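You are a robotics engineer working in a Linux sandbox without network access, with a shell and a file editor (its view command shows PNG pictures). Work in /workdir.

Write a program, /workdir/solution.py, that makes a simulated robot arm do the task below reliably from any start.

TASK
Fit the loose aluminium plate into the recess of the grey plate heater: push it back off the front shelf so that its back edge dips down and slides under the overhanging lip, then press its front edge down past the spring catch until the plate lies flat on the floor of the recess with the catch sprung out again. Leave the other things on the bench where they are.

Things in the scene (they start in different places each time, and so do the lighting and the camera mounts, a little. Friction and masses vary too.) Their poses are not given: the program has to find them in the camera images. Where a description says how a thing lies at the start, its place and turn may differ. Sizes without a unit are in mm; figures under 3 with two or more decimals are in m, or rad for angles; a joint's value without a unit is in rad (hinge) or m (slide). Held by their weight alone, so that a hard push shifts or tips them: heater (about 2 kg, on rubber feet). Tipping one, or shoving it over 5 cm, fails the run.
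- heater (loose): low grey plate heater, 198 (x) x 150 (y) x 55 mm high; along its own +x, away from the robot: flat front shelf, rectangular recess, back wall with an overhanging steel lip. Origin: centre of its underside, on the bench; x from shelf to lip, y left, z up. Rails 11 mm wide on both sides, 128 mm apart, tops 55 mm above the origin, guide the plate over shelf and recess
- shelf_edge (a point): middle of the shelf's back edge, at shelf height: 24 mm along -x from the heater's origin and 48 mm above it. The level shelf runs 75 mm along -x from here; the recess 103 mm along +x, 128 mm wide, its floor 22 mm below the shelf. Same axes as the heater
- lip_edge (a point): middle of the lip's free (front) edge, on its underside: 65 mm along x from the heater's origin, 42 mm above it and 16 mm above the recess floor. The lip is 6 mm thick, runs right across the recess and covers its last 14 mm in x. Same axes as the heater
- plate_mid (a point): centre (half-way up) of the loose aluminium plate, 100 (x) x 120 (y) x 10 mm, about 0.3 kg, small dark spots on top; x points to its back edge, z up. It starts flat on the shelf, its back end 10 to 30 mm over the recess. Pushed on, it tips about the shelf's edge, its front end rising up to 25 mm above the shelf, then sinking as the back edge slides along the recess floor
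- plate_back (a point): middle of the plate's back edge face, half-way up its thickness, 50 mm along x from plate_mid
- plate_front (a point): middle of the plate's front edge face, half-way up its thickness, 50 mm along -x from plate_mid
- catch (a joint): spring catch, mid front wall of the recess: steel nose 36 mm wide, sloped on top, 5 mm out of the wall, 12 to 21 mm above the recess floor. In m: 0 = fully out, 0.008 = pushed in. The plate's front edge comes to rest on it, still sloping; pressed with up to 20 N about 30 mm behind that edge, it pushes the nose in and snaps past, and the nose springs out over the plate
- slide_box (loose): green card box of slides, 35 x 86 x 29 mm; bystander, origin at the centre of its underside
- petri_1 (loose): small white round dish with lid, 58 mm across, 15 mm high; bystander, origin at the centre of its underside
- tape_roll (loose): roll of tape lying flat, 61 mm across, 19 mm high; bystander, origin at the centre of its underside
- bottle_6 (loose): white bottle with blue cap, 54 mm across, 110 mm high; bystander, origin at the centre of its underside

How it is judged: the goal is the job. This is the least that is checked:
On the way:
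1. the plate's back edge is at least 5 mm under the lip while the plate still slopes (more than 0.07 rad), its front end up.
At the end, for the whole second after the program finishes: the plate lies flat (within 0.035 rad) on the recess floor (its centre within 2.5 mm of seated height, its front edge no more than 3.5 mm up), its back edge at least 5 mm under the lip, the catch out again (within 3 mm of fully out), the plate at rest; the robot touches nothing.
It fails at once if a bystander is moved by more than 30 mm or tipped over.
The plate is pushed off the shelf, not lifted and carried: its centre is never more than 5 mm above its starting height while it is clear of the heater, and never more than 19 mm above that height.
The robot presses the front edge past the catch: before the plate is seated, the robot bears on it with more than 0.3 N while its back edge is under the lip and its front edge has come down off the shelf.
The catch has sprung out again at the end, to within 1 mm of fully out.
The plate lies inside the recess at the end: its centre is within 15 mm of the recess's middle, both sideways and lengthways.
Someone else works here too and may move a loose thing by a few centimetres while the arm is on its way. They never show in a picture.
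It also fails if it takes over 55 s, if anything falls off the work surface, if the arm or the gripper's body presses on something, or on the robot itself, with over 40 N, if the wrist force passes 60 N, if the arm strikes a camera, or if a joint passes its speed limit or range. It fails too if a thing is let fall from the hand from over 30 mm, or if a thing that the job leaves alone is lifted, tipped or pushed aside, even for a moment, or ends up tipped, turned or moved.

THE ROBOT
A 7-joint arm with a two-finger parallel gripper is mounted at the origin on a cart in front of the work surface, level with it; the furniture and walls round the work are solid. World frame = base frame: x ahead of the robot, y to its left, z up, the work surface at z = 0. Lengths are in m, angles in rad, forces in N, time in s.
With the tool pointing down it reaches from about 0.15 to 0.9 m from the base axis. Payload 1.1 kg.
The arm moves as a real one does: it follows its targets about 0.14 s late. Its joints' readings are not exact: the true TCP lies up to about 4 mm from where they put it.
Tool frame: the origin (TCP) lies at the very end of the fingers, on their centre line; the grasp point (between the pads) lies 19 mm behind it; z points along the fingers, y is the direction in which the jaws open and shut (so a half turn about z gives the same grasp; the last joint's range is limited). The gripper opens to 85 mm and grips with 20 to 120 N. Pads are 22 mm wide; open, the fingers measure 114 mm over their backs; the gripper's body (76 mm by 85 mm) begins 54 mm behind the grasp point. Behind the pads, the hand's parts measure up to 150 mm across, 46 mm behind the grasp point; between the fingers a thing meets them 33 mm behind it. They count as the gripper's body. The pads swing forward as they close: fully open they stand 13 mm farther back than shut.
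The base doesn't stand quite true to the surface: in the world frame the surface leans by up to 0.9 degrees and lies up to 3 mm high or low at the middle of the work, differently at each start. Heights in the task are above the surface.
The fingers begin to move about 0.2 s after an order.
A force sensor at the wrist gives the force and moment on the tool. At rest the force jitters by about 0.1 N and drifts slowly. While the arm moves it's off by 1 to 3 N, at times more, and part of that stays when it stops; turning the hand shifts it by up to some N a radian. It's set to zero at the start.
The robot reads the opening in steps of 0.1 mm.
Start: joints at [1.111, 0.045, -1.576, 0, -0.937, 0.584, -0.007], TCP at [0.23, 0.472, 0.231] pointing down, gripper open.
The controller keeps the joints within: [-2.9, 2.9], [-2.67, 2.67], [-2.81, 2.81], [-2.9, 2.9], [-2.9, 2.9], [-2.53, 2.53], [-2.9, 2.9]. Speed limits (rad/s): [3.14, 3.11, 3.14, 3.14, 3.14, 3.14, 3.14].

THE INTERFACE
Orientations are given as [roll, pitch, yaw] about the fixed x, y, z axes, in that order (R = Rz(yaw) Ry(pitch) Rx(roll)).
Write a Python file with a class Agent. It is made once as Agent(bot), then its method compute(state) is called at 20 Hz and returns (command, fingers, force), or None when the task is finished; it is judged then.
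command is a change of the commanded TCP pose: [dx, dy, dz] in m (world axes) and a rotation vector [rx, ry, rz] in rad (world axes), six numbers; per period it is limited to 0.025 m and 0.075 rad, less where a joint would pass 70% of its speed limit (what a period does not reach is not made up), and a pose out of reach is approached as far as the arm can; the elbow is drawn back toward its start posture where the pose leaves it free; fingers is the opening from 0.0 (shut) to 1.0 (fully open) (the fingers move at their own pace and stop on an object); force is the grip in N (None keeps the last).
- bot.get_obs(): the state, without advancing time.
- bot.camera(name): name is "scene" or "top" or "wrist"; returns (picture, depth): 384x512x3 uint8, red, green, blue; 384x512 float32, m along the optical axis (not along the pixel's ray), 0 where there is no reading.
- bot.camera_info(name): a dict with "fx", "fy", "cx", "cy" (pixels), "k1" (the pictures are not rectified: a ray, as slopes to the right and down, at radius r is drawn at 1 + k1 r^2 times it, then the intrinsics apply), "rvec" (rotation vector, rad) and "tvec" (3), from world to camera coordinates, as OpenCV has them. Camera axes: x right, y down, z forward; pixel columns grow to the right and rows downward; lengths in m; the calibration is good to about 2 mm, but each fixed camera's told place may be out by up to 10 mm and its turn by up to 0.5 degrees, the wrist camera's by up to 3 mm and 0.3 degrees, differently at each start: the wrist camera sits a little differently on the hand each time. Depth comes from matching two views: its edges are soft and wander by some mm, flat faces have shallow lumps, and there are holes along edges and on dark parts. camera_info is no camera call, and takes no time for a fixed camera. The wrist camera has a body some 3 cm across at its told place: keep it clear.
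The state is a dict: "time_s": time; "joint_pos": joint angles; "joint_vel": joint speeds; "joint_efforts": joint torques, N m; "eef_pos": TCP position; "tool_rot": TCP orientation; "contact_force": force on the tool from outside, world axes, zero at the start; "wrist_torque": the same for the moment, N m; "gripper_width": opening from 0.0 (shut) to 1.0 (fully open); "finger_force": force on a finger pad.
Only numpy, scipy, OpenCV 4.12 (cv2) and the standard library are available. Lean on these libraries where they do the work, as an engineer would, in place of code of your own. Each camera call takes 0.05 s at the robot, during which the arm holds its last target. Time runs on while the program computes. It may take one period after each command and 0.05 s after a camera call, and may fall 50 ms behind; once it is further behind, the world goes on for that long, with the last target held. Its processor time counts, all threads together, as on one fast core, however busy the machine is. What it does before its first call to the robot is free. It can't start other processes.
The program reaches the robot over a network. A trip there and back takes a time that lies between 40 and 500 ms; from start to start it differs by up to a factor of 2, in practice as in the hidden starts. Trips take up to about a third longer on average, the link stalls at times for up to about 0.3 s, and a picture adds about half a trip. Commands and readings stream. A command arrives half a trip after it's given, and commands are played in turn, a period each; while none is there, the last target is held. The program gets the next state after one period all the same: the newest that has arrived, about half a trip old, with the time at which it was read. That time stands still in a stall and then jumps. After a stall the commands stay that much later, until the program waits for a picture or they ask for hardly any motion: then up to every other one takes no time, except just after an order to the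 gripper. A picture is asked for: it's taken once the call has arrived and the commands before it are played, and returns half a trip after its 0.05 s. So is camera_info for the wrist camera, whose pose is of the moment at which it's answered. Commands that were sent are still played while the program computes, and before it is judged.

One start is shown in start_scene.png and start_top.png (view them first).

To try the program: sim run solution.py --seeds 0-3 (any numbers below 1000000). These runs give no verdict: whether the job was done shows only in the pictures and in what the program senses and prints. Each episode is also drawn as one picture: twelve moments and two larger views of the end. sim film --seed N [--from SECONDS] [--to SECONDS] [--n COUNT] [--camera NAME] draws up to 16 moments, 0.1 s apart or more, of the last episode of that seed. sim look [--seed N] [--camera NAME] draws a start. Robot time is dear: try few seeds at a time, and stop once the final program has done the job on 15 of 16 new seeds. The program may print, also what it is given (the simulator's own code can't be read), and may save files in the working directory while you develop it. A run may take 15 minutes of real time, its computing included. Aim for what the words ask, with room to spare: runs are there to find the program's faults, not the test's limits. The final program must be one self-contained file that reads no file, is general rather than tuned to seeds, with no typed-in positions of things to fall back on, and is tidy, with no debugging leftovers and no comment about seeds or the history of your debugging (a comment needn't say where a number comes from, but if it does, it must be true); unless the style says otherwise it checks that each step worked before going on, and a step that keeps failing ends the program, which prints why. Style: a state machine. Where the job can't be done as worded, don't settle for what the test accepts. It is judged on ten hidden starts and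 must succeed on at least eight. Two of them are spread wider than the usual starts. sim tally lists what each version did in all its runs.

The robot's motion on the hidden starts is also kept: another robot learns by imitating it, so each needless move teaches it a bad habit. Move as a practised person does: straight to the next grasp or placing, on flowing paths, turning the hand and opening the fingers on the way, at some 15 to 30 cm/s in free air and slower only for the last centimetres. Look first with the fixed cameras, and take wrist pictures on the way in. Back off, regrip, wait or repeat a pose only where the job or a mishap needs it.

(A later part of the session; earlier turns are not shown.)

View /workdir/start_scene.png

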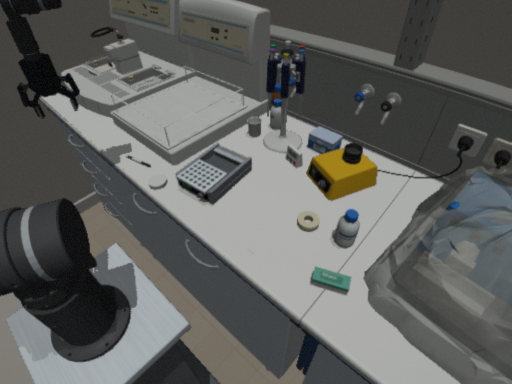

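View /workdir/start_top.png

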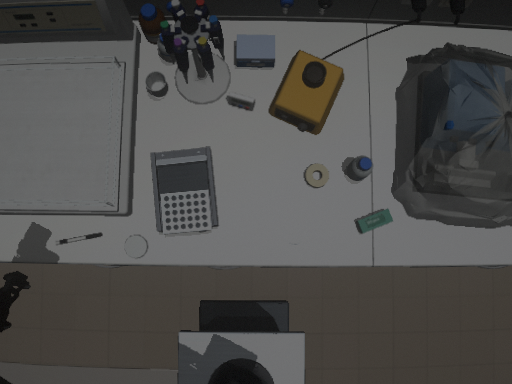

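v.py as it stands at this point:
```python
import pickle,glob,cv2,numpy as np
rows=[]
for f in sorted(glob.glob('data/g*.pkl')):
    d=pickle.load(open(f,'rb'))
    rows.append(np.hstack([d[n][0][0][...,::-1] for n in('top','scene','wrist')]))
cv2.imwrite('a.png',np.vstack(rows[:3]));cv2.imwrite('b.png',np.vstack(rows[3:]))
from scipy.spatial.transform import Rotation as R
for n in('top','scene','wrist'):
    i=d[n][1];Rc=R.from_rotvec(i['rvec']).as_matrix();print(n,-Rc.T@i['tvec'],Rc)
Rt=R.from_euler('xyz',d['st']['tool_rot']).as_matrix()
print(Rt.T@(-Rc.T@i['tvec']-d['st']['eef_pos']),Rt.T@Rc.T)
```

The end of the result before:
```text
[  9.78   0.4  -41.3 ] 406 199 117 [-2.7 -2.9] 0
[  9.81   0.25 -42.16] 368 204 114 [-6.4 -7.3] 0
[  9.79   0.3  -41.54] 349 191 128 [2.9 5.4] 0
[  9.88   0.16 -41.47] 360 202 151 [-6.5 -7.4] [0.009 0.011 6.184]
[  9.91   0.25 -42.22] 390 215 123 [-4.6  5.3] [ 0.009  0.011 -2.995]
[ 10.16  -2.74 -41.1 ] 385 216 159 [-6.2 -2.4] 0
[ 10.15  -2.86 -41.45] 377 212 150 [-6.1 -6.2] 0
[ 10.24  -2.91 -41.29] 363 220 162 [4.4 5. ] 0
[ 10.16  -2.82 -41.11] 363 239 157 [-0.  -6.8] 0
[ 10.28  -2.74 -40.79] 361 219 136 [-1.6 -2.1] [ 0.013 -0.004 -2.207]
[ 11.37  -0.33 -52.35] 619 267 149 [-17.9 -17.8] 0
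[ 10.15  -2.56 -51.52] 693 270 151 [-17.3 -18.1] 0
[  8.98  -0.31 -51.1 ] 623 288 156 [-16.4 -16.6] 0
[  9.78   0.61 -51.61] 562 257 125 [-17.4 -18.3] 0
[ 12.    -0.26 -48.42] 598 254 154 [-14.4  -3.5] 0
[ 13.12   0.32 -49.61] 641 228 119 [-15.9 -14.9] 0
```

```bash
cd /workdir; cat > solution.py <<'E'
"""Fit the aluminium plate into the recess of the plate heater.

The hand points down with its fingers half open and the wrist camera ahead.  The
sides of the two pads push the plate off the shelf and under the lip, then their
tips press it past the catch.

States:  SURVEY -> APPROACH -> INSPECT -> PUSH -> INSPECT -> PRESS -> INSPECT -> DONE
INSPECT measures heater and plate with the wrist camera and picks the step that the
plate needs next, so it also checks the step before and starts any retry.

Lengths are in m.  Unless named otherwise, coordinates are in the heater's frame.
"""
from collections import Counter
from dataclasses import dataclass

import cv2
import numpy as np
from scipy.spatial.transform import Rotation

PERIOD = 0.05

# Heater and plate.
HALF_LENGTH, HALF_WIDTH = 0.099, 0.075
RAIL_INNER, RAIL_TOP = 0.064, 0.055
SHELF_EDGE, SHELF_TOP = -0.024, 0.048
LIP_EDGE, LIP_UNDERSIDE = 0.065, 0.042
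FLOOR = 0.026
PLATE_LENGTH, PLATE_HALF_WIDTH, PLATE_THICKNESS = 0.100, 0.060, 0.010
PLATE_START_MID = -0.054            # middle of the range in which the plate starts
SEATED_TOP = FLOOR + PLATE_THICKNESS

# Hand, in the tool frame, at the working opening.
OPENING, FULL_OPENING, GRIP = 0.5, 0.085, 60.0
PAD_HALF_WIDTH = 0.011
PAD_TIP = -0.0026                   # z of the pad's end
PAD_HEEL = -0.0412                  # z of the pad's other end, which faces the camera
HAND_DOWN = Rotation.from_euler("x", np.pi)

# Places of the finger tips.
FRONT_VIEW = (-0.128, 0.0, 0.098)
FINAL_VIEW = (-0.020, 0.0, 0.092)
PUSH_HEIGHT = SHELF_TOP + 0.0035
PUSH_END = SHELF_EDGE + 0.0033 - PAD_HALF_WIDTH     # plate just at the back wall
PRESS_X = 0.014
HOVER_HEIGHT = 0.065
PRESS_DEPTH = 0.0015                # commanded below the top of the seated plate
PRESS_DRIFT = 0.0015                # the plate needs this much room as it levels out

# Speeds (m/s) and guards.
TRAVEL_SPEED, NEAR_SPEED, PUSH_SPEED, CONTACT_SPEED = 0.28, 0.15, 0.06, 0.025
TURN_SPEED = 1.0                    # rad/s
BUMP_FORCE = 18.0                   # N
PRESS_LEAD = 0.0042                 # bounds the force: the arm gives about 8 N/mm
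TRIES = {"SURVEY": 3, "APPROACH": 4, "PUSH": 3, "PRESS": 3}
TIME_LIMIT = 50.0


# ---------------------------------------------------------------- geometry

@dataclass
class Pose:
    rot: Rotation
    pos: np.ndarray

    def __mul__(self, other):
        return Pose(self.rot * other.rot, self.apply(other.pos))

    def inv(self):
        return Pose(self.rot.inv(), -self.rot.inv().apply(self.pos))

    def apply(self, points):
        return np.asarray(points) @ self.rot.as_matrix().T + self.pos


def planar_pose(x, y, yaw, z=0.0):
    return Pose(Rotation.from_euler("z", yaw), np.array([x, y, z]))


def tool_pose(state):
    return Pose(Rotation.from_euler("xyz", state["tool_rot"]), np.array(state["eef_pos"]))


def camera_pose(info):
    return Pose(Rotation.from_rotvec(info["rvec"]), np.array(info["tvec"])).inv()


def in_box(points, low, high):
    return points[((points > low) & (points < high)).all(axis=1)]


# ---------------------------------------------------------------- perception

class NotSeen(Exception):
    """A picture does not show what was looked for."""


class Lens:
    """Maps between pixels and camera coordinates."""

    def __init__(self, info, shape=(384, 512)):
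        self.matrix = np.array([[info["fx"], 0, info["cx"]], [0, info["fy"], info["cy"]], [0, 0, 1]])
        self.distortion = np.array([info["k1"], 0, 0, 0])
        pixels = np.dstack(np.meshgrid(np.arange(shape[1]), np.arange(shape[0]))).astype(np.float32)
        slopes = cv2.undistortPoints(pixels.reshape(-1, 1, 2), self.matrix, self.distortion)
        self.rays = np.dstack([slopes.reshape(*shape, 2), np.ones(shape)])

    def cloud(self, depth):
        """One point per pixel, NaN where there is no reading."""
        return self.rays * np.where(depth > 0, depth, np.nan)[..., None]

    def pixels(self, points):
        uv, _ = cv2.projectPoints(points.reshape(-1, 3), np.zeros(3), np.zeros(3), self.matrix, self.distortion)
        return uv.reshape(*points.shape[:-1], 2).astype(np.float32)


def bench_frame(points):
    """The world frame, tilted and raised so that it lies on the bench."""
    near = points[np.abs(points[:, 2]) < 0.025][::7]
    if len(near) < 200:
        raise NotSeen("the bench is not in view")
    design = np.c_[near[:, :2], np.ones(len(near))]
    plane = np.array([0.0, 0.0, np.median(near[:, 2])])
    for tolerance in (0.012, 0.007, 0.004, 0.003):
        inliers = np.abs(design @ plane - near[:, 2]) < tolerance
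        plane = np.linalg.lstsq(design[inliers], near[inliers, 2], rcond=None)[0]
    return Pose(Rotation.from_rotvec([plane[1], -plane[0], 0.0]), np.array([0.0, 0.0, plane[2]]))


def bare_relief(x, y):
    """Height of the empty heater, seen from above."""
    outside = (np.abs(x) > HALF_LENGTH) | (np.abs(y) > HALF_WIDTH)
    recess = (x > SHELF_EDGE) & (x < LIP_EDGE)
    return np.select([outside, np.abs(y) > RAIL_INNER, recess], [0.0, RAIL_TOP, FLOOR], SHELF_TOP)


def match_heater(points, centre, reach, yaws, cell, plate_on_shelf):
    """Coarse pose of the heater on the bench, by matching its relief to a height map.

    The search covers `reach` round `centre`.  Without `plate_on_shelf`, every place
    where the plate could be is left out of the match.
    """
    half = int(0.15 / cell)
    side = 2 * (int(reach / cell) + half) + 1
    corner = np.asarray(centre) - side // 2 * cell
    index = np.rint((points[:, :2] - corner) / cell).astype(int)
    inside = ((index >= 0) & (index < side)).all(axis=1)
    flat = index[inside] @ [side, 1]
    count = np.bincount(flat, minlength=side * side)
    total = np.bincount(flat, np.clip(points[inside, 2], 0.0, 0.09), side * side)
    height = (total / np.maximum(count, 1)).reshape(side, side)
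    seen = (count > 0).reshape(side, side)

    def correlate(image, template):
        return cv2.matchTemplate(image.astype(np.float32), template.astype(np.float32), cv2.TM_CCORR)

    gx, gy = np.mgrid[-half:half + 1, -half:half + 1] * cell
    matches = []
    for yaw in yaws:
        x, y = gx * np.cos(yaw) + gy * np.sin(yaw), gy * np.cos(yaw) - gx * np.sin(yaw)
        relief = bare_relief(x, y)
        used = (np.abs(x) < HALF_LENGTH + 0.02) & (np.abs(y) < HALF_WIDTH + 0.015)
        if plate_on_shelf:
            plate = (np.abs(x - PLATE_START_MID) < PLATE_LENGTH / 2) & (np.abs(y) < PLATE_HALF_WIDTH)
            relief[plate] = SHELF_TOP + PLATE_THICKNESS
        else:
            used &= (np.abs(y) > RAIL_INNER) | (x > LIP_EDGE)
        area = correlate(seen, used)
        error = (correlate(height ** 2, used) - 2 * correlate(height, used * relief)
                 + correlate(seen, used * relief ** 2)) / np.maximum(area, 1.0)
        error[area < (0.7 if plate_on_shelf else 0.15) * used.sum()] = np.inf
        best = np.unravel_index(np.argmin(error), error.shape)
        matches.append((error[best], *(corner + (np.array(best) + half) * cell), yaw))
    error, x, y, yaw = min(matches)
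    if error > 0.018 ** 2:
        raise NotSeen("nothing in view has the heater's shape")
    return planar_pose(x, y, yaw)


def pad_offset(points):
    """How far from its true place the wrist camera sees a pad: the error of its mount.

    `points` are in the tool frame.  The pad on the +y side shows the camera three
    faces, one for each axis.  Returns None if they are not all seen.
    """
    inner = OPENING * FULL_OPENING / 2
    face = in_box(points, [-0.006, inner - 0.007, -0.032], [0.004, inner + 0.007, -0.012])
    if len(face) < 40:
        return None
    y = np.median(face[:, 1])
    side = in_box(points, [0.004, y + 0.0015, -0.032], [0.017, y + 0.0055, -0.012])
    if len(side) < 30:
        return None
    x = np.median(side[:, 0])
    z = PAD_HEEL
    for span in (0.006, 0.003, 0.003):
        heel = in_box(points, [x - 0.006, y + 0.0015, z - span], [x - 0.0015, y + 0.0055, z + span])
        if len(heel) < 20:
            return None
        z = np.median(heel[:, 2])
    return np.array([x - PAD_HALF_WIDTH, y - inner, z - PAD_HEEL])


@dataclass
class Plate:
    """The plate's top face: x of its front edge, and the line z = level + slope * x."""
    front: float
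    level: float
    slope: float

    def top(self, x):
        return self.level + self.slope * x

    @property
    def seated(self):
        return abs(self.slope) < 0.025 and abs(self.top(SHELF_EDGE) - SEATED_TOP) < 0.0025

    @property
    def off_shelf(self):
        """Whether it slopes down under the lip with its front edge past the shelf's."""
        return self.front > SHELF_EDGE + 0.002 and self.top(LIP_EDGE) < LIP_UNDERSIDE


class WristView:
    """A depth picture from the wrist camera, with the hand blanked out."""

    def __init__(self, lens, camera, cloud):
        self.lens, self.camera = lens, camera
        self.cloud = camera.apply(cloud)
        self.points = self.cloud[np.isfinite(cloud[..., 2])]

    def steps(self, heater, spots, outward, reach=0.005, least=0.005):
        """How far along `outward` from each spot the surface steps down (NaN: not seen)."""
        offsets = np.linspace(-reach, reach, 41)
        probes = np.asarray(spots)[:, None] + offsets[:, None] * np.asarray(outward)
        pixels = self.lens.pixels((self.camera.inv() * heater).apply(probes))
        seen = cv2.remap(self.cloud, pixels, None, cv2.INTER_NEAREST, borderValue=(np.nan,) * 3)
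        z = heater.inv().apply(seen)[..., 2]
        high, low = z[:, :3].mean(axis=1), z[:, -3:].mean(axis=1)
        above = np.where(np.isnan(z), 0.5, z > (high + low)[:, None] / 2)
        good = (high - low > least) & (np.isnan(z).mean(axis=1) < 0.4)
        return np.where(good, (2 * above.mean(axis=1) - 1) * reach, np.nan)

    def find_heater(self, expected):
        """The heater's pose, which may be some centimetres from the `expected` one."""
        bench = bench_frame(self.points)
        guess = bench.inv() * expected
        yaws = guess.rot.as_euler("xyz")[2] + np.radians(np.arange(-24, 25, 3))
        heater = bench * match_heater(bench.inv().apply(self.points[::3]), guess.pos[:2],
                                      0.07, yaws, 0.003, plate_on_shelf=False)
        for _ in range(3):
            heater = heater * self._edge_correction(heater)
        return heater

    def _edge_correction(self, heater):
        """The shift and turn that put the rails and the lip where they are seen."""
        along = np.linspace(-0.09, 0.09, 60)
        sides = [self.steps(heater, [(x, s * HALF_WIDTH, RAIL_TOP) for x in along], (0, s, 0), 0.006, 0.02) * s
                 for s in (1, -1)]
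        shift = np.mean(sides, axis=0)
        good = np.isfinite(shift)
        if good.sum() < 8:
            raise NotSeen("the heater's rails are not in view")
        yaw, dy = np.polyfit(along[good], shift[good], 1)

        from_front = heater.inv().apply(self.camera.pos)[0] < LIP_EDGE
        lip_z = LIP_UNDERSIDE if from_front else SHELF_TOP
        across = np.linspace(-0.05, 0.05, 40)
        dx = yaw * across - self.steps(heater, [(LIP_EDGE, y, lip_z) for y in across], (-1, 0, 0))
        if np.isfinite(dx).sum() < 15:
            across = np.outer([1, -1], np.linspace(RAIL_INNER + 0.003, HALF_WIDTH - 0.003, 8)).ravel()
            ends = [(-HALF_LENGTH, y, RAIL_TOP) for y in across]
            dx = yaw * across - self.steps(heater, ends, (-1, 0, 0), 0.006, 0.02)
        if np.isfinite(dx).sum() < 5:
            raise NotSeen("neither the heater's lip nor its front end is in view")

        points = heater.inv().apply(self.points[::2])
        points[:, 1] = np.abs(points[:, 1])
        rails = in_box(points, [-0.09, RAIL_INNER + 0.003, 0.048], [0.09, HALF_WIDTH - 0.004, 0.062])
        if len(rails) < 30:
            raise NotSeen("the tops of the rails are not in view")
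        return planar_pose(np.nanmedian(dx), dy, yaw, np.median(rails[:, 2]) - RAIL_TOP)

    def find_plate(self, heater):
        """The plate: whatever stands above the empty heater between its rails."""
        points = in_box(heater.inv().apply(self.points), [-0.13, -0.045, 0.0], [LIP_EDGE - 0.005, 0.045, 0.095])
        under = np.where(points[:, 0] < SHELF_EDGE + 0.006, SHELF_TOP, FLOOR)
        points = points[points[:, 2] > under + 0.006]
        if len(points) < 1000:
            raise NotSeen("the plate is not on the heater")
        x, z = points[:, 0], points[:, 2]
        low, high = np.percentile(x, [10, 90])
        on_top = (x > low) & (x < high)
        for tolerance in (0.003, 0.0012, 0.0012):
            slope, level = np.polyfit(x[on_top], z[on_top], 1)
            on_top = np.abs(level + slope * x - z) < tolerance
        plate = Plate(np.percentile(x[on_top], 0.2), level, slope)
        spots = [(plate.front, y, plate.top(plate.front)) for y in np.linspace(-0.02, 0.02, 20)]
        beyond = self.steps(heater, spots, (-1, 0, slope * -1), 0.004, 0.003)
        if np.isfinite(beyond).sum() > 4:
            plate.front -= np.nanmedian(beyond)
        return plate

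    def catch_is_out(self, heater):
        """Whether the catch's nose stands over the seated plate."""
        nose = in_box(heater.inv().apply(self.points),
                      [SHELF_EDGE + 0.002, -0.012, FLOOR], [SHELF_EDGE + 0.004, 0.012, SHELF_TOP + 0.005])
        return len(nose) > 10 and np.median(nose[:, 2]) > SEATED_TOP + 0.003


# ---------------------------------------------------------------- state machine

class Agent:
    """Each state is a generator: it yields one command a period and returns the next state."""

    def __init__(self, bot):
        self.bot = bot
        self.state = None           # newest readings
        self.target = None          # commanded TCP pose
        self.heater = None
        self.plate = None
        self.lens = None            # of the wrist camera
        self.mount = None           # its told pose on the hand
        self.pad_offsets = []
        self.commands = self.run()

    def compute(self, state):
        self.state = state
        command = next(self.commands, None)
        return None if command is None else (command, OPENING, GRIP)

    def run(self):
        states = {"SURVEY": self.survey, "APPROACH": self.approach, "INSPECT": self.inspect,
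                  "PUSH": self.push, "PRESS": self.press}
        self.target = tool_pose(self.state)
        info = self.bot.camera_info("wrist")
        self.lens, self.mount = Lens(info), self.target.inv() * camera_pose(info)
        tries = Counter()
        name = "SURVEY"
        while name in states:
            tries[name] += 1
            if tries[name] > TRIES.get(name, np.inf):
                name = self.fail(f"{name} has not worked in {TRIES[name]} tries")
            elif self.state["time_s"] > TIME_LIMIT:
                name = self.fail("out of time")
            else:
                name = yield from states[name]()

    @staticmethod
    def fail(reason):
        print(f"Giving up: {reason}.")
        return "FAILED"

    # ---- states

    def survey(self):
        """Find the heater roughly with the top camera."""
        info = self.bot.camera_info("top")
        depth = self.bot.camera("top")[1]
        points = camera_pose(info).apply(Lens(info).cloud(depth)[depth > 0])
        try:
            points = bench_frame(points[points[:, 0] > 0.3]).inv().apply(points)
            self.heater = match_heater(points, (0.55, 0.0), 0.32, np.radians(np.arange(-60, 61, 4)),
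                                       0.005, plate_on_shelf=True)
        except NotSeen as reason:
            print(f"Top camera: {reason}.")
            yield from self.hold(4)
            return "SURVEY"
        return "APPROACH"

    def approach(self):
        """Go to just above the place where the push starts."""
        yield from self.move([(FRONT_VIEW, TRAVEL_SPEED)], blend=0.6)
        return "INSPECT"

    def inspect(self):
        """Measure heater and plate, and choose the next step."""
        view = yield from self.look()
        try:
            self.heater = view.find_heater(self.heater)
            self.plate = view.find_plate(self.heater)
        except NotSeen as reason:
            print(f"Wrist camera: {reason}.")
            x, y, z = self.tip(self.target)
            yield from self.move([((x, y, max(z, FRONT_VIEW[2]) + 0.02), NEAR_SPEED)])
            return "APPROACH"
        if not self.plate.seated:
            return "PRESS" if self.plate.off_shelf else "PUSH"
        if not view.catch_is_out(self.heater):
            return "PRESS"
        print("The plate is seated and the catch is out.")
        return "DONE"

    def push(self):
        """Push the plate off the shelf and under the lip, then step over its front edge."""
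        x, y, z = self.tip(self.target)
        start = self.plate.front - PAD_HALF_WIDTH - 0.010
        path = []
        if x > start + 0.004 or abs(y) > 0.01:
            clear = max(z, self.plate.top(self.plate.front) + 0.012)
            path = [((x, y, clear), NEAR_SPEED), ((min(x, start), 0.0, clear), NEAR_SPEED)]
        path += [((start, 0.0, PUSH_HEIGHT), NEAR_SPEED),
                 ((PUSH_END - 0.007, 0.0, PUSH_HEIGHT), PUSH_SPEED),
                 ((PUSH_END, 0.0, PUSH_HEIGHT), CONTACT_SPEED)]
        step_over = [((PUSH_END - 0.003, 0.0, HOVER_HEIGHT + 0.002), PUSH_SPEED),
                     ((PRESS_X, 0.0, HOVER_HEIGHT), NEAR_SPEED)]
        rest = self.state["contact_force"]
        if not ((yield from self.move(path, guard=rest)) and (yield from self.move(step_over, guard=rest))):
            print("The push met something; backing off.")
            x, y, _ = self.tip(tool_pose(self.state))
            yield from self.move([((x - 0.005, y, FRONT_VIEW[2]), NEAR_SPEED)])
        return "INSPECT"

    def press(self):
        """Press the plate down past the catch, then lift the hand clear.

        Readings arrive too late to stop on a force, so the force is bounded instead by
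        never commanding more than PRESS_LEAD below the last height read.
        """
        touch = self.plate.top(PRESS_X - PAD_HALF_WIDTH)
        yield from self.move([((PRESS_X, 0.0, touch + 0.002), PUSH_SPEED)], blend=0.2, flow_on=True)
        z = self.tip(self.target)[2]
        lowest, lowest_at = np.inf, self.state["time_s"]
        while lowest > SEATED_TOP + 0.0007:
            now, reached = self.state["time_s"], self.tip(tool_pose(self.state))[2]
            if reached < lowest - 0.0002:
                lowest, lowest_at = reached, now
            elif now - lowest_at > 1.2:
                print(f"The press stopped {1000 * (reached - SEATED_TOP):.1f} mm short.")
                break
            z = max(z - CONTACT_SPEED * PERIOD, min(lowest, touch) - PRESS_LEAD, SEATED_TOP - PRESS_DEPTH)
            drift = np.interp(z, [SEATED_TOP, SHELF_TOP], [PRESS_DRIFT, 0.0])
            yield self.step_to(self.hand_at((PRESS_X - drift, 0.0, z)))
        yield from self.move([((PRESS_X - PRESS_DRIFT, 0.0, RAIL_TOP), NEAR_SPEED), (FINAL_VIEW, NEAR_SPEED)])
        return "INSPECT"

    # ---- sensing

    def look(self):
        """Let the arm come to rest and take a wrist picture."""
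        yield from self.hold(4)
        cloud = self.lens.cloud(self.bot.camera("wrist")[1])
        self.state = self.bot.get_obs()
        self.target = tool_pose(self.state)

        in_tool = self.mount.apply(cloud)
        offset = pad_offset(in_tool.reshape(-1, 3))
        if offset is not None:
            self.pad_offsets.append(offset)
        offset = np.mean(self.pad_offsets, axis=0) if self.pad_offsets else np.zeros(3)
        hand = (in_tool[..., 2] - offset[2] < PAD_TIP).astype(np.uint8)
        cloud[cv2.dilate(hand, np.ones((9, 9), np.uint8)) > 0] = np.nan
        return WristView(self.lens, self.target * Pose(self.mount.rot, self.mount.pos - offset), cloud)

    # ---- motion

    def tip(self, hand):
        """Where the finger tips are, in the heater's frame, with the hand at a pose."""
        return (self.heater.inv() * hand).apply([0.0, 0.0, PAD_TIP])

    def hand_at(self, tip):
        """The TCP pose that puts the finger tips at `tip`, square to the heater."""
        return self.heater * Pose(HAND_DOWN, np.add(tip, [0.0, 0.0, PAD_TIP]))

    def step_to(self, pose):
        command = np.r_[pose.pos - self.target.pos, (pose.rot * self.target.rot.inv()).as_rotvec()]
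        self.target = pose
        return command

    def hold(self, periods):
        for _ in range(periods):
            yield np.zeros(6)

    def move(self, path, blend=0.3, guard=None, flow_on=False):
        """Follow (tip, speed) legs, with start, corners and stop blended over `blend` seconds.

        Returns False, stopping early, if the force strays by BUMP_FORCE from `guard`.
        With `flow_on` the hand is still moving when the last leg is handed over.
        """
        origin = self.target.rot
        knots, times = [np.r_[self.target.pos, np.zeros(3)]], [0.0]
        for tip, speed in path:
            pose = self.hand_at(tip)
            knots.append(np.r_[pose.pos, (pose.rot * origin.inv()).as_rotvec()])
            leg = knots[-1] - knots[-2]
            times.append(times[-1] + max(np.linalg.norm(leg[:3]) / speed, np.linalg.norm(leg[3:]) / TURN_SPEED))
        window = np.hanning(round(blend / PERIOD) + 2)[1:-1]
        clock = np.arange(0.0, times[-1] + PERIOD, PERIOD)
        steps = np.array([np.convolve(np.diff(np.interp(clock, times, axis)), window / window.sum())
                          for axis in np.transpose(knots)]).T
        for point in (knots[0] + np.cumsum(steps, axis=0))[:-1 if flow_on else None]:
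            if guard is not None and np.linalg.norm(self.state["contact_force"] - guard) > BUMP_FORCE:
                return False
            yield self.step_to(Pose(Rotation.from_rotvec(point[3:]) * origin, point[:3]))
        return True
E
cat > off.py <<'E'
import pickle,glob,time,numpy as np,solution as S
from solution import *
class B:
    def camera(s,n):return s.pic
    def get_obs(s):return s.st
for f in sorted(glob.glob('data/e*.pkl')):
    log,pics,h=pickle.load(open(f,'rb'));b=B();a=Agent(b)
    for pic,i,st in pics[:4]:
        b.pic,b.st=pic,st;a.lens=Lens(i);a.mount=tool_pose(st).inv()*camera_pose(i)
        t=time.process_time();g=a.look()
        try:
            while 1:next(g)
        except StopIteration as e:v=e.value
        try:
            H=v.find_heater(planar_pose(h[0]+.02,h[1]-.03,h[2]+.1));p=v.find_plate(H)
            print((a.pad_offsets[-1]*1e3).round(2),(H.pos*1e3).round(1),H.rot.as_euler('xyz',degrees=True).round(2),np.round([p.front*1e3,p.top(-.06)*1e3,p.slope],3),round(time.process_time()-t,2))
        except NotSeen as e:print(e)
E
OMP_NUM_THREADS=1 python3 off.py
```

```text
[-1.22  0.42  0.65] [522.6   1.7   3.9] [  0.5    0.54 -16.66] [-99.371  58.131   0.   ] 0.28
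nothing in view has the heater's shape
nothing in view has the heater's shape
nothing in view has the heater's shape
[-0.84 -2.71  0.64] [570.5 101.4  -0.6] [ 0.45  1.09 20.72] [-109.2     58.138   -0.   ] 0.26
nothing in view has the heater's shape
nothing in view has the heater's shape
nothing in view has the heater's shape
```

```bash
cd /workdir; sed 's/    error, x, y, yaw = min(matches)/&; print("  m",np.sqrt(error),x,y,yaw, seen.sum());cv2.imwrite("a.png",cv2.resize((np.hstack([height\/.09,seen])*255).astype(np.uint8),None,fx=4,fy=4))/' solution.py > /tmp/solution.py; cp off.py /tmp/; python3 /tmp/off.py
```

View /workdir/a.png

```text
  m 0.016560206 0.5260341232816486 0.0009430111422592535 -0.2664783631837916 11871
[-1.22  0.42  0.65] [522.6   1.7   3.9] [  0.5    0.54 -16.66] [-99.371  58.131   0.   ] 0.25
  m 0.021065248 0.51404186640042 0.006920999968878544 -0.266458602640117 6485
nothing in view has the heater's shape
  m 0.018660665 0.5110396949663109 0.006917276557756591 -0.3188242613072424 8164
nothing in view has the heater's shape
  m 0.022870826 0.4930421743244183 0.012922076990015685 -0.31881997976557386 5527
nothing in view has the heater's shape
  m 0.013814275 0.5700993170597728 0.10099688639295193 0.36188869128307755 12076
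[-0.84 -2.71  0.64] [570.5 101.4  -0.6] [ 0.45  1.09 20.72] [-109.2     58.138   -0.   ] 0.22
  m 0.019750223 0.55812475033219 0.09500265579828479 0.3095299137296329 7063
nothing in view has the heater's shape
  m 0.019533126 0.5551303964191916 0.09500135792607103 0.36188816838504567 8770
nothing in view has the heater's shape
  m 0.021502946 0.5371259968366995 0.08900347102632747 0.361886453029007 5895
nothing in view has the heater's shape
```

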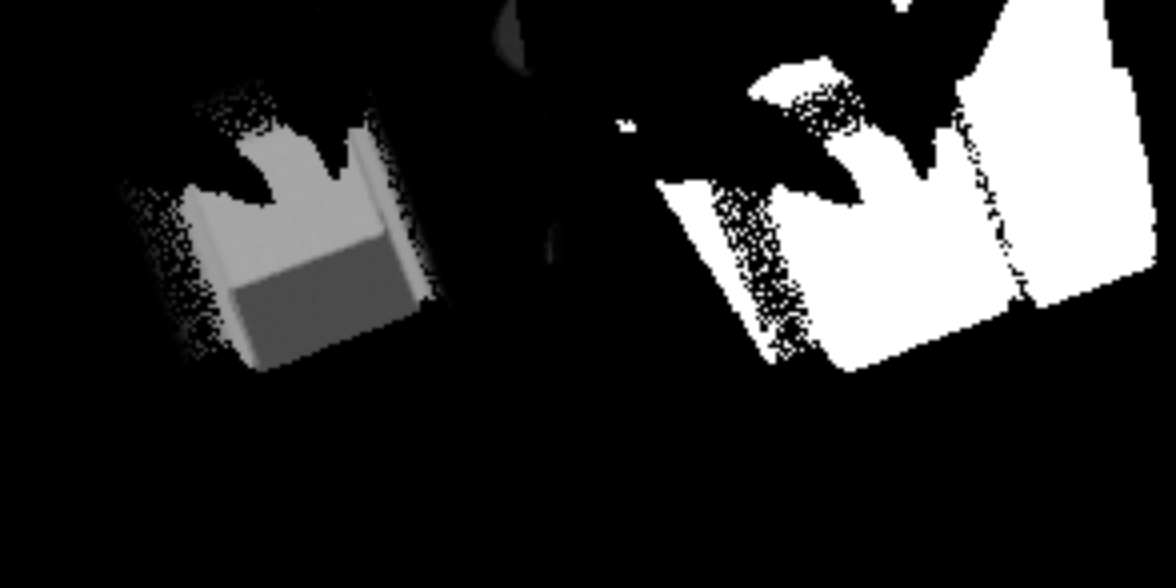

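```bash
cd /workdir; python3 - <<'E'
import re
s=open('solution.py').read()
a=s.index('def match_heater');b=s.index('def pad_offset')
s=s[:a]+s[b:]
a=s.index('def bench_frame');b=s.index('def bare_relief')
s=s[:a]+s[b:]
a=s.index('class WristView');b=s.index('    def _edge_correction')
s=s[:a]+'''class View:
    """A depth picture as points in the world."""

    def __init__(self, lens, camera, cloud):
        self.lens, self.camera = lens, camera
        self.cloud = camera.apply(cloud)
        self.points = self.cloud[np.isfinite(cloud[..., 2])]

    def heights(self, frame, probes):
        """Height in `frame` of what the camera sees in the direction of each probe point."""
        pixels = self.lens.pixels((self.camera.inv() * frame).apply(probes))
        seen = cv2.remap(self.cloud, pixels, None, cv2.INTER_NEAREST, borderValue=(np.nan,) * 3)
        return frame.inv().apply(seen)[..., 2]

    def steps(self, frame, spots, outward, reach=0.005, least=0.005):
        """How far along `outward` from each spot the surface steps down (NaN: not seen)."""
        offsets = np.linspace(-reach, reach, 41)
        z = self.heights(frame, np.asarray(spots)[:, None] + offsets[:, None] * np.asarray(outward))
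        high, low = z[:, :3].mean(axis=1), z[:, -3:].mean(axis=1)
        above = np.where(np.isnan(z), 0.5, z > (high + low)[:, None] / 2)
        good = (high - low > least) & (np.isnan(z).mean(axis=1) < 0.4)
        return np.where(good, (2 * above.mean(axis=1) - 1) * reach, np.nan)

    def find_bench(self):
        """The world frame, tilted and raised so that it lies on the bench."""
        near = in_box(self.points[::7], [0.3, -np.inf, -0.025], [np.inf, np.inf, 0.025])
        if len(near) < 200:
            raise NotSeen("the bench is not in view")
        design = np.c_[near[:, :2], np.ones(len(near))]
        plane = np.array([0.0, 0.0, np.median(near[:, 2])])
        for tolerance in (0.012, 0.007, 0.004, 0.003):
            inliers = np.abs(design @ plane - near[:, 2]) < tolerance
            plane = np.linalg.lstsq(design[inliers], near[inliers, 2], rcond=None)[0]
        return Pose(Rotation.from_rotvec([plane[1], -plane[0], 0.0]), np.array([0.0, 0.0, plane[2]]))

    def match_heater(self, centre, reach, yaws, cell, whole):
        """Coarse pose of the heater within `reach` of `centre`, by matching its relief.

        With `whole`, most of the heater must be in view, with the plate on its shelf.
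        Without, a part will do, and every place where the plate could be is left out.
        """
        def grid(radius):
            return np.mgrid[-radius:radius + 1, -radius:radius + 1] * cell

        def correlate(image, template):
            return cv2.matchTemplate(image.astype(np.float32), template.astype(np.float32), cv2.TM_CCORR)

        bench = self.find_bench()
        half, shifts = int(0.15 / cell), int(reach / cell)
        gx, gy = grid(half + shifts)
        height = self.heights(bench, np.dstack([gx + centre[0], gy + centre[1], np.full_like(gx, RAIL_TOP)]))
        seen = np.isfinite(height)
        height = np.clip(np.nan_to_num(height), 0.0, 0.09)

        gx, gy = grid(half)
        matches = []
        for yaw in yaws:
            x, y = gx * np.cos(yaw) + gy * np.sin(yaw), gy * np.cos(yaw) - gx * np.sin(yaw)
            relief = bare_relief(x, y)
            used = (np.abs(x) < HALF_LENGTH + 0.02) & (np.abs(y) < HALF_WIDTH + 0.015)
            if whole:
                plate = (np.abs(x - PLATE_START_MID) < PLATE_LENGTH / 2) & (np.abs(y) < PLATE_HALF_WIDTH)
                relief[plate] = SHELF_TOP + PLATE_THICKNESS
            else:
                used &= (np.abs(y) > RAIL_INNER) | (x > LIP_EDGE - 0.01)
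            area = correlate(seen, used)
            error = (correlate(height ** 2, used) - 2 * correlate(height, used * relief)
                     + correlate(seen, used * relief ** 2)) / np.maximum(area, 1.0)
            error[area < (0.7 if whole else 0.15) * used.sum()] = np.inf
            best = np.unravel_index(np.argmin(error), error.shape)
            matches.append((error[best], *(centre + (np.array(best) - shifts) * cell), yaw))
        error, x, y, yaw = min(matches)
        if error > 0.018 ** 2:
            raise NotSeen("nothing in view has the heater's shape")
        return bench * planar_pose(x, y, yaw)

    def find_heater(self, expected):
        """The heater's exact pose, which may be some centimetres from the `expected` one."""
        yaws = expected.rot.as_euler("xyz")[2] + np.radians(np.arange(-24, 25, 3))
        heater = self.match_heater(expected.pos[:2], 0.07, yaws, 0.003, whole=False)
        for _ in range(3):
            heater = heater * self._edge_correction(heater)
        return heater

'''+s[b:]
s=s.replace('WristView(','View(')
a=s.index('        depth = self.bot.camera("top")');b=s.index('        except NotSeen as reason:\n            print(f"Top')
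s=s[:a]+'''        lens = Lens(info)
        view = View(lens, camera_pose(info), lens.cloud(self.bot.camera("top")[1]))
        try:
            self.heater = view.match_heater(WORK_CENTRE, WORK_REACH, np.radians(np.arange(-60, 61, 4)),
                                            0.005, whole=True)
'''+s[b:]
s=s.replace('PERIOD = 0.05\n','PERIOD = 0.05\nWORK_CENTRE, WORK_REACH = (0.55, 0.0), 0.35     # the part of the world that is searched\n')
s=s.replace("(-1, 0, slope * -1)","(-1, 0, -slope)")
open('solution.py','w').write(s)
E
cat >> off.py <<'E'
for f in sorted(glob.glob('data/g*.pkl')):
    d=pickle.load(open(f,'rb'));t=time.process_time();i=d['top'][1];l=Lens(i)
    H=View(l,camera_pose(i),l.cloud(d['top'][0][1])).match_heater(WORK_CENTRE, WORK_REACH, np.radians(np.arange(-60, 61, 4)),0.005, whole=True);print(H.pos,H.rot.as_euler('xyz',degrees=True),time.process_time()-t)
E
sed -i 's/pics\[:4\]/pics/' off.py
sed 's/    error, x, y, yaw = min(matches)/&; print("  m",np.sqrt(error),x,y,yaw)/' solution.py > /tmp/solution.py; cp off.py /tmp/;OMP_NUM_THREADS=1 python3 /tmp/off.py
```

```text
  m 0.009472084 0.517 0.0040000000000000036 -0.31887902047863903
neither the heater's lip nor its front end is in view
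  m 0.008000707 0.523 0.0040000000000000036 -0.2665191429188092
[-1.19  0.28  0.04] [523.8   2.9   4.3] [  0.65   0.63 -16.45] [-97.686  58.095   0.   ] 0.25
  m 0.009533713 0.52 0.0040000000000000036 -0.31887902047863903
[-1.21  0.32  0.68] [523.9   2.6   4.9] [  0.65   0.59 -16.53] [-96.817  58.087  -0.   ] 0.24
  m 0.008838901 0.517 0.0040000000000000036 -0.31887902047863903
neither the heater's lip nor its front end is in view
  m 0.008392898 0.544 -0.004999999999999994 -0.31887902047863903
neither the heater's lip nor its front end is in view
  m 0.00719202 0.5700000000000001 0.10099999999999999 0.36179938779914944
[-0.84 -2.71  0.64] [570.5 101.4  -0.6] [ 0.46  1.09 20.72] [-109.231   58.137   -0.   ] 0.25
  m 0.006766147 0.5700000000000001 0.10099999999999999 0.36179938779914944
[-0.85 -2.84  0.71] [5.709e+02 1.009e+02 1.000e-01] [ 0.41  1.15 20.66] [-107.383   58.15     0.   ] 0.27
  m 0.0073821135 0.5730000000000001 0.10099999999999999 0.36179938779914944
[-0.76 -2.88  0.8 ] [5.721e+02 1.012e+02 5.000e-01] [ 0.42  1.14 20.75] [-108.402   58.147   -0.   ] 0.27
  m 0.0062061474 0.5730000000000001 0.10099999999999999 0.36179938779914944
neither the heater's lip nor its front end is in view
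  m 0.006373871 0.5730000000000001 0.10099999999999999 0.36179938779914944
neither the heater's lip nor its front end is in view
  m 0.011235073 0.5850000000000001 0.095 0.13962634015954636
[0.58494597 0.09500161 0.00295739] [-0.1316186  -0.76980177  8.0008842 ] 0.17733166599999972
  m 0.009542909 0.5650000000000001 0.115 0.3490658503988659
[ 0.56496604  0.11501827 -0.0044788 ] [ 0.56429977  0.50305579 20.00247731] 0.19202903700000018
  m 0.009987964 0.5650000000000001 0.035 -0.20943951023931956
[0.564988   0.03497345 0.00490449] [  0.83070665  -0.18147521 -12.00131559] 0.16837611200000024
  m 0.010357772 0.53 0.005 -0.2792526803190927
[0.52999998 0.0050006  0.00699121] [  0.51015781   0.16594827 -15.9992612 ] 0.17522127600000026
  m 0.010344514 0.54 -0.02 -0.2792526803190927
[ 0.53996993 -0.02000171 -0.00391808] [ -0.19991883   0.57236219 -16.00099856] 0.1767373619999999
  m 0.010625229 0.555 0.015 -0.06981317007977318
[ 0.55499966  0.01499539 -0.00261101] [ 7.33887243e-01 -3.48047915e-03 -4.00002229e+00] 0.14740626999999984
```

```bash
cd /workdir; python3 - <<'E'
s=open('solution.py').read()
s=s.replace('''        for _ in range(3):
            heater = heater * self._edge_correction(heater)''','''        for reach in (0.014, 0.007, 0.006):
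            heater = heater * self._edge_correction(heater, reach)''')
s=s.replace("def _edge_correction(self, heater)","def _edge_correction(self, heater, reach)")
s=s.replace("(0, s, 0), 0.006, 0.02)","(0, s, 0), reach, 0.02)").replace("for y in across], (-1, 0, 0))","for y in across], (-1, 0, 0), reach, 0.005)").replace("(-1, 0, 0), 0.006, 0.02)","(-1, 0, 0), reach, 0.02)").replace("reach=0.005, least=0.005","reach, least")
open('solution.py','w').write(s)
E
python3 off.py | head -10
cat > devtail.py <<'E'

import pickle,os
Base=Agent
class Bot:
    def __init__(s,b,a):s.b=b;s.pics=[]
    def camera(s,n):
        r=s.b.camera(n);s.pics.append((n,r,s.b.get_obs()));return r
    def camera_info(s,n):
        r=s.b.camera_info(n);s.pics.append(('info_'+n,r,None));return r
    def get_obs(s):return s.b.get_obs()
class Agent(Base):
    def __init__(s,bot):
        super().__init__(Bot(bot,s));s.log=[];s.hs=[];s.mark=''
    def compute(s,st):
        r=super().compute(st)
        if s.heater is not None:s.log.append((s.mark,st,s.tip(s.target),s.tip(tool_pose(st)),s.heater.rot.inv().apply(st['contact_force'])))
        if r is None:
            pickle.dump((s.log,s.bot.pics,s.hs),open(f'data/r{s.hs[0][0][0]*1e3:.0f}_{s.hs[0][0][1]*1e3:.0f}.pkl','wb'))
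            print('id',f'r{s.hs[0][0][0]*1e3:.0f}_{s.hs[0][0][1]*1e3:.0f}')
            for m in('push','press'):
                L=[l for l in s.log if l[0]==m]
                if L:
                    F=np.array([l[4] for l in L]);F=F-F[0];T=np.array([l[3] for l in L])*1e3
                    print(m,'Fmin',F.min(0).round(1),'Fmax',F.max(0).round(1),'zmin',T[:,2].min().round(1))
        return r
    def rep(s,n):
        H=s.heater;s.hs.append((H.pos,H.rot.as_rotvec()));p=s.plate
        print(f"{s.state['time_s']:.2f}",n,(H.pos*1e3).round(1),H.rot.as_euler('xyz',degrees=True).round(2),p and np.round([p.front*1e3,p.top(p.front)*1e3,p.slope],3),s.pad_offsets and (s.pad_offsets[-1]*1e3).round(2),'v',np.abs(s.state['joint_vel']).max().round(3))
    def survey(s):
        n=yield from super().survey();s.rep(n);return n
    def inspect(s):
        n=yield from super().inspect();s.rep(n);return n
    def push(s):
        s.mark='push';return (yield from super().push())
    def press(s):
        s.mark='press';return (yield from super().press())
E
cat solution.py devtail.py > dev.py; sim run dev.py --seeds 0-1
```

```text
[-1.22  0.42  0.65] [522.7   1.6   3.9] [  0.5    0.55 -16.65] [-99.469  58.129   0.   ] 0.26
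[-1.19  0.28  0.04] [524.    2.9   4.3] [  0.65   0.63 -16.43] [-97.864  58.095   0.   ] 0.47
[-1.21  0.32  0.68] [523.9   2.6   4.9] [  0.65   0.59 -16.5 ] [-96.8    58.097  -0.   ] 0.41
neither the heater's lip nor its front end is in view
the heater's rails are not in view
[-0.84 -2.71  0.64] [570.5 101.4  -0.6] [ 0.46  1.09 20.71] [-109.084   58.138   -0.   ] 0.22
[-0.85 -2.84  0.71] [5.709e+02 1.009e+02 1.000e-01] [ 0.41  1.15 20.67] [-107.35    58.153    0.   ] 0.46
[-0.76 -2.88  0.8 ] [5.718e+02 1.011e+02 5.000e-01] [ 0.42  1.14 20.76] [-108.14    58.147   -0.   ] 0.42
neither the heater's lip nor its front end is in view
the heater's rails are not in view
seed 0: ran (13.74 s, 0.62 s of it while the program computed)
  peaks (forces smoothed over 0.04 s; joint_speed as a share of its limit): {'wrist_N': 7.73, 'joint_speed': 0.22}
  printed:
    0.00 APPROACH [530.    5.    6.8] [  0.45   0.2  -16.  ] None [] v 0.002
    3.33 PUSH [524.4   2.7   4.3] [  0.66   0.58 -16.47] [-97.49   58.142   0.   ] [-1.29  0.36  0.55] v 0.006
    7.04 PRESS [523.8   2.1   5.1] [  0.66   0.61 -16.43] [-17.657  50.607  -0.151] [-1.21  0.37  0.46] v 0.003
    Wrist camera: neither the heater's lip nor its front end is in view.
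    10.75 APPROACH [523.8   2.1   5.1] [  0.66   0.61 -16.43] [-17.657  50.607  -0.151] [-1.17  0.39  0.59] v 0.111
    The plate is seated and the catch is out.
    12.21 DONE [523.2   3.1   3.7] [  0.66   0.64 -16.42] [-1.7943e+01  3.6038e+01  1.5000e-02] [-1.08  0.27  0.14] v 0.009
    id r530_5
    push Fmin [-2.3 -1.7 -0.8] Fmax [0.9 0.8 1.3] zmin 49.1
    press Fmin [-2.6 -1.3 -2.3] Fmax [1.2 1.1 7.6] zmin 35.0
seed 1: ran (13.21 s, 0.67 s of it while the program computed)
  peaks (forces smoothed over 0.04 s; joint_speed as a share of its limit): {'wrist_N': 12.52, 'joint_speed': 0.2}
  printed:
    0.00 APPROACH [565.  115.   -4.3] [ 0.58  0.51 20.  ] None [] v 0.001
    3.22 PUSH [571.3 101.1  -0. ] [ 0.42  1.14 20.58] [-1.07333e+02  5.80580e+01  1.00000e-03] [-1.03 -2.78  0.81] v 0.006
    7.11 PRESS [571.5 100.5   0.8] [ 0.42  1.14 20.86] [-20.061  50.31   -0.145] [-0.98 -2.71  0.58] v 0.005
    Wrist camera: neither the heater's lip nor its front end is in view.
    10.37 APPROACH [571.5 100.5   0.8] [ 0.42  1.14 20.86] [-20.061  50.31   -0.145] [-0.83 -2.73  0.57] v 0.114
    The plate is seated and the catch is out.
    11.74 DONE [ 5.705e+02  1.008e+02 -4.000e-01] [ 0.44  1.17 20.86] [-1.7954e+01  3.6089e+01  1.4000e-02] [-1.16 -2.93  0.56] v 0.006
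    id r565_115
    push Fmin [-1.4 -1.1 -1.3] Fmax [1.  0.9 1.4] zmin 49.2
    press Fmin [-2.9 -0.7 -0.7] Fmax [ 1.3  1.8 13.4] zmin 35.3
seed 0 drawn, picture: /workdir/pics/film_10_0.png
seed 1 drawn, picture: /workdir/pics/film_10_1.png
2 run
```

```bash
cd /workdir; cat > v6.py <<'E'
import pickle,sys,cv2,numpy as np
rows=[]
for k,f in enumerate(sys.argv[1:]):
    log,pics,hs=pickle.load(open(f'data/{f}.pkl','rb'))
    r=[p[1][0][...,::-1] for p in pics if p[0]=='wrist'][:4];r+=[r[0]*0]*(4-len(r));rows.append(np.hstack(r))
    if k==0:
        for m,st,c,o,F in log[40::2]:print(m,round(st['time_s'],2),(c*1e3).round(1),(o*1e3).round(1),F.round(1))
cv2.imwrite('a.png',np.vstack(rows))
E
python3 v6.py r565_115 r530_5; sim film --seed 1 --from 4 --to 10 --n 16 --camera wrist
```

View /workdir/a.png

```text
 2.5 [-128.8    5.1   99.5] [-138.5   64.3  120.3] [-0.2  0.5  0.3]
 2.61 [-128.1    0.7   98.2] [-137.    38.1  110.7] [-2.   0.2  1.4]
 2.71 [-128.    0.   98.] [-135.9   19.   103.7] [-2.2 -2.   0.1]
 2.8 [-128.   -0.   98.] [-134.     7.7  100.3] [-2.4 -0.6  0.8]
 2.9 [-128.   -0.   98.] [-131.2    2.1   99. ] [-2.2  0.2 -0.1]
push 3.01 [-130.1   16.7   93.1] [-131.4   17.1   93.1] [-2.3  0.3 -0.1]
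push 3.48 [-130.1   12.4   92.9] [-129.9   16.6   92.9] [-1.9  0.3 -0.1]
push 3.59 [-130.     4.1   89.4] [-129.8   16.5   92.9] [-2.   0.4 -0.2]
push 3.69 [-129.5    0.2   78.4] [-129.4   15.9   92.9] [-2.5  0.6 -0.4]
push 3.78 [-128.7    0.    64. ] [-128.2   12.8   92.6] [-1.4  1.   0.3]
push 3.9 [-126.3    0.    54.1] [-127.8    5.3   88.3] [-2.9  0.5 -0.4]
push 3.99 [-121.2    0.    51.5] [-126.2    0.4   80.7] [-2.7  0.4  0.4]
push 4.09 [-115.2    0.    51.5] [-125.6   -0.8   67.3] [-1.8  0.2 -0.5]
push 4.18 [-109.2    0.    51.5] [-126.    -0.7   56.7] [-2.7  0.2 -0.7]
push 4.3 [-103.2   -0.    51.5] [-124.    -0.8   49.7] [-2.1  0.2 -0.7]
push 4.39 [-97.2   0.   51.5] [-117.9   -0.9   49.2] [-1.9  0.3 -0.2]
push 4.48 [-91.2   0.   51.5] [-110.6   -1.    50.2] [-2.5  0.4 -0.3]
push 4.59 [-85.2  -0.   51.5] [-103.4   -0.8   51. ] [-2.7 -0.3 -0.2]
push 4.69 [-79.2  -0.   51.5] [-97.3  -0.6  51.2] [-2.4 -0.7 -1.2]
push 4.79 [-73.2   0.   51.5] [-91.3  -0.6  51.2] [-3.3  0.2 -0. ]
push 4.88 [-67.2  -0.   51.5] [-85.7  -0.6  51.3] [-2.9 -0.1  0.2]
push 4.99 [-61.2   0.   51.5] [-79.2  -0.6  51.4] [-3.5  0.1  1.3]
push 5.09 [-55.2   0.   51.5] [-73.1  -0.6  51.5] [-3.2  0.5  1.1]
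push 5.19 [-49.2  -0.   51.5] [-66.7  -0.7  51.5] [-1.9  0.   0.7]
push 5.29 [-43.3  -0.   51.5] [-60.9  -0.7  51.4] [-2.6 -0.1 -0.2]
push 5.39 [-38.6   0.   51.5] [-55.3  -0.6  51.3] [-3.   0.4 -1. ]
push 5.46 [-35.6   0.   51.5] [-51.4  -0.6  51.2] [-2.1  0.2 -0.1]
push 5.59 [-33.3   0.   51.5] [-43.6  -0.7  51.2] [-1.9  0.5 -0.5]
push 5.69 [-31.9   0.   51.5] [-38.8  -0.7  51.2] [-2.4  0.2 -0.6]
push 5.79 [-31.7   0.   51.5] [-35.7  -0.7  51.2] [-2.4  0.3 -0.6]
push 5.87 [-31.9   0.   52.3] [-33.9  -0.7  51.2] [-2.3  0.2 -0.3]
push 5.98 [-32.6   0.   56.1] [-31.7  -0.8  51.4] [-2.5  0.2 -0.1]
push 6.07 [-33.4   0.   61.7] [-31.3  -0.8  51.5] [-2.   0.1  0.1]
push 6.19 [-29.6   0.   65.6] [-31.3  -0.8  51.7] [-2.   0.5 -0.2]
push 6.28 [-17.8   0.   66.3] [-32.   -0.6  52.9] [-1.9  0.1 -0.6]
push 6.39 [-3.   0.  65.7] [-32.8  -0.4  58.5] [-2.5  0.9 -0.2]
push 6.49 [ 9.   0.  65.2] [-28.   -0.9  64.9] [-2.5 -0.3 -0.4]
push 6.58 [13.7  0.  65. ] [-18.5  -1.   68.9] [-3.1  0.6  1. ]
push 6.68 [14.  0. 65.] [-5.  -1.  68.7] [-3.3 -0.4 -0. ]
push 6.79 [14.  0. 65.] [ 7.6 -0.9 67.4] [-2.   0.5 -0.9]
press 6.89 [13.9 -0.2 64.1] [13.  -0.3 65.2] [-1.6 -0.1 -0.3]
press 7.33 [13.9 -0.2 60. ] [14.2 -0.2 64.3] [-2.2  0.1  0.1]
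press 7.42 [14.  -0.1 54. ] [14.3 -0.  64.1] [-2.2  0.2  0.1]
press 7.53 [14.  -0.  49.6] [14.5 -0.1 63. ] [-2.4  0.2  0. ]
press 7.62 [14.   0.  47.8] [15.7 -0.2 60.5] [-2.5  0.2 -0.2]
press 7.72 [13.7  0.  45.3] [16.8 -0.3 55.5] [-1.7  0.   0.4]
press 7.8 [13.3  0.  42.8] [15.5  0.1 51.1] [-2.6  0.2  0.6]
press 7.92 [13.3  0.  42.8] [14.8  0.3 47.2] [-2.2 -0.1  0.4]
press 8.03 [13.1  0.  40.8] [14.6  0.3 44.9] [-2.5  0.5  3.1]
press 8.11 [13.   0.  39.6] [14.5  0.3 43.8] [-2.5  0.1  3.8]
press 8.21 [12.8 -0.  38.3] [14.1  0.4 42.5] [-1.8  0.6 -0.3]
press 8.32 [12.6 -0.  36.5] [13.7  0.4 40.7] [-2.3  0.2  0. ]
press 8.43 [12.5 -0.  34.7] [13.5  0.5 38.9] [-1.9  0.4  0. ]
press 8.51 [12.5  0.  34.5] [13.4  0.5 37.9] [-1.9  0.2  0. ]
press 8.62 [12.5  0.  34.5] [13.2  0.5 36.2] [-1.8  0.5 -0.2]
press 8.71 [12.5  0.  36.6] [13.2  0.5 35.3] [-4.4  0.2 13.1]
press 8.82 [11.9  0.  45.9] [13.2  0.5 35.3] [-4.5  0.3 12.4]
press 8.93 [ 7.6 -0.  58.9] [13.2  0.5 35.3] [-4.5  0.3 12.3]
press 9.01 [-1.2  0.  70.6] [13.2  0.5 35.3] [-4.3  0.3 11.3]
press 9.12 [-10.9  -0.   81.6] [10.7  1.  39.4] [-1.9  0.5 -0.4]
press 9.22 [-17.9  -0.   89.6] [ 6.8  1.7 52.4] [-0.8 -0.  -0.2]
press 9.29 [-19.9  -0.   91.9] [ 4.8  1.2 63.8] [-0.3  0.6  0.2]
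press 9.43 [-20.  -0.  92.] [-6.   0.8 81.2] [-2.   0.8  0.3]
press 9.53 [-20.  -0.  92.] [-13.7   0.7  89. ] [-2.8  0.5  0.1]
press 9.62 [-19.1   0.5  91.8] [-17.2   0.5  91.8] [-2.3 -0.   0.6]
press 10.02 [-19.1   0.5  97.2] [-19.3   0.4  91.3] [-2.   0.4 -0.2]
press 10.08 [-19.1   0.5 108.9] [-19.3   0.4  91.3] [-1.8  0.2 -0. ]
press 10.22 [-19.1   0.5 116.7] [-20.6   0.7  91.8] [-1.8 -0.4  0.2]
press 10.31 [-19.1   0.5 118. ] [-22.8   1.2  94.7] [-1.5 -0.7 -0.7]
press 10.41 [-19.8   0.5 117.9] [-22.3   1.1 104.3] [-2.1 -0.2 -0.4]
press 10.5 [-24.2   0.4 117.1] [-19.9   0.6 113.8] [-1.2 -0.3  0.3]
press 10.62 [-35.9   0.4 114.9] [-19.1   0.5 118.1] [-1.5  0.  -0. ]
press 10.72 [-55.7   0.3 111.3] [-19.6   0.6 118.8] [-2.   0.  -0.1]
press 10.8 [-80.3   0.2 106.8] [-22.3   0.8 119.3] [-1.6  1.3  0.1]
press 10.92 [-1.030e+02  1.000e-01  1.026e+02] [-35.3   0.7 116.2] [-0.4  0.5  1. ]
press 11.01 [-118.5    0.    99.7] [-52.6   0.6 112.9] [-2.2  0.1 -0. ]
press 11.12 [-125.9    0.    98.4] [-79.8   0.5 108.2] [-2.   0.6 -0.4]
press 11.22 [-127.9    0.    98. ] [-100.1    0.4  104.8] [-2.1  1.1  0.3]
press 11.31 [-128.   -0.   98.] [-115.2    0.4  102.2] [-2.6  1.7  0.4]
press 11.43 [-128.   -0.   98.] [-124.7    0.2  100.2] [-2.3  0.2 -0.7]
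press 11.5 [-127.2   -0.6   99.4] [-126.1   -0.6  100.6] [-2.2  0.1 -0.2]
picture: /workdir/pics/part_0_1.png
```

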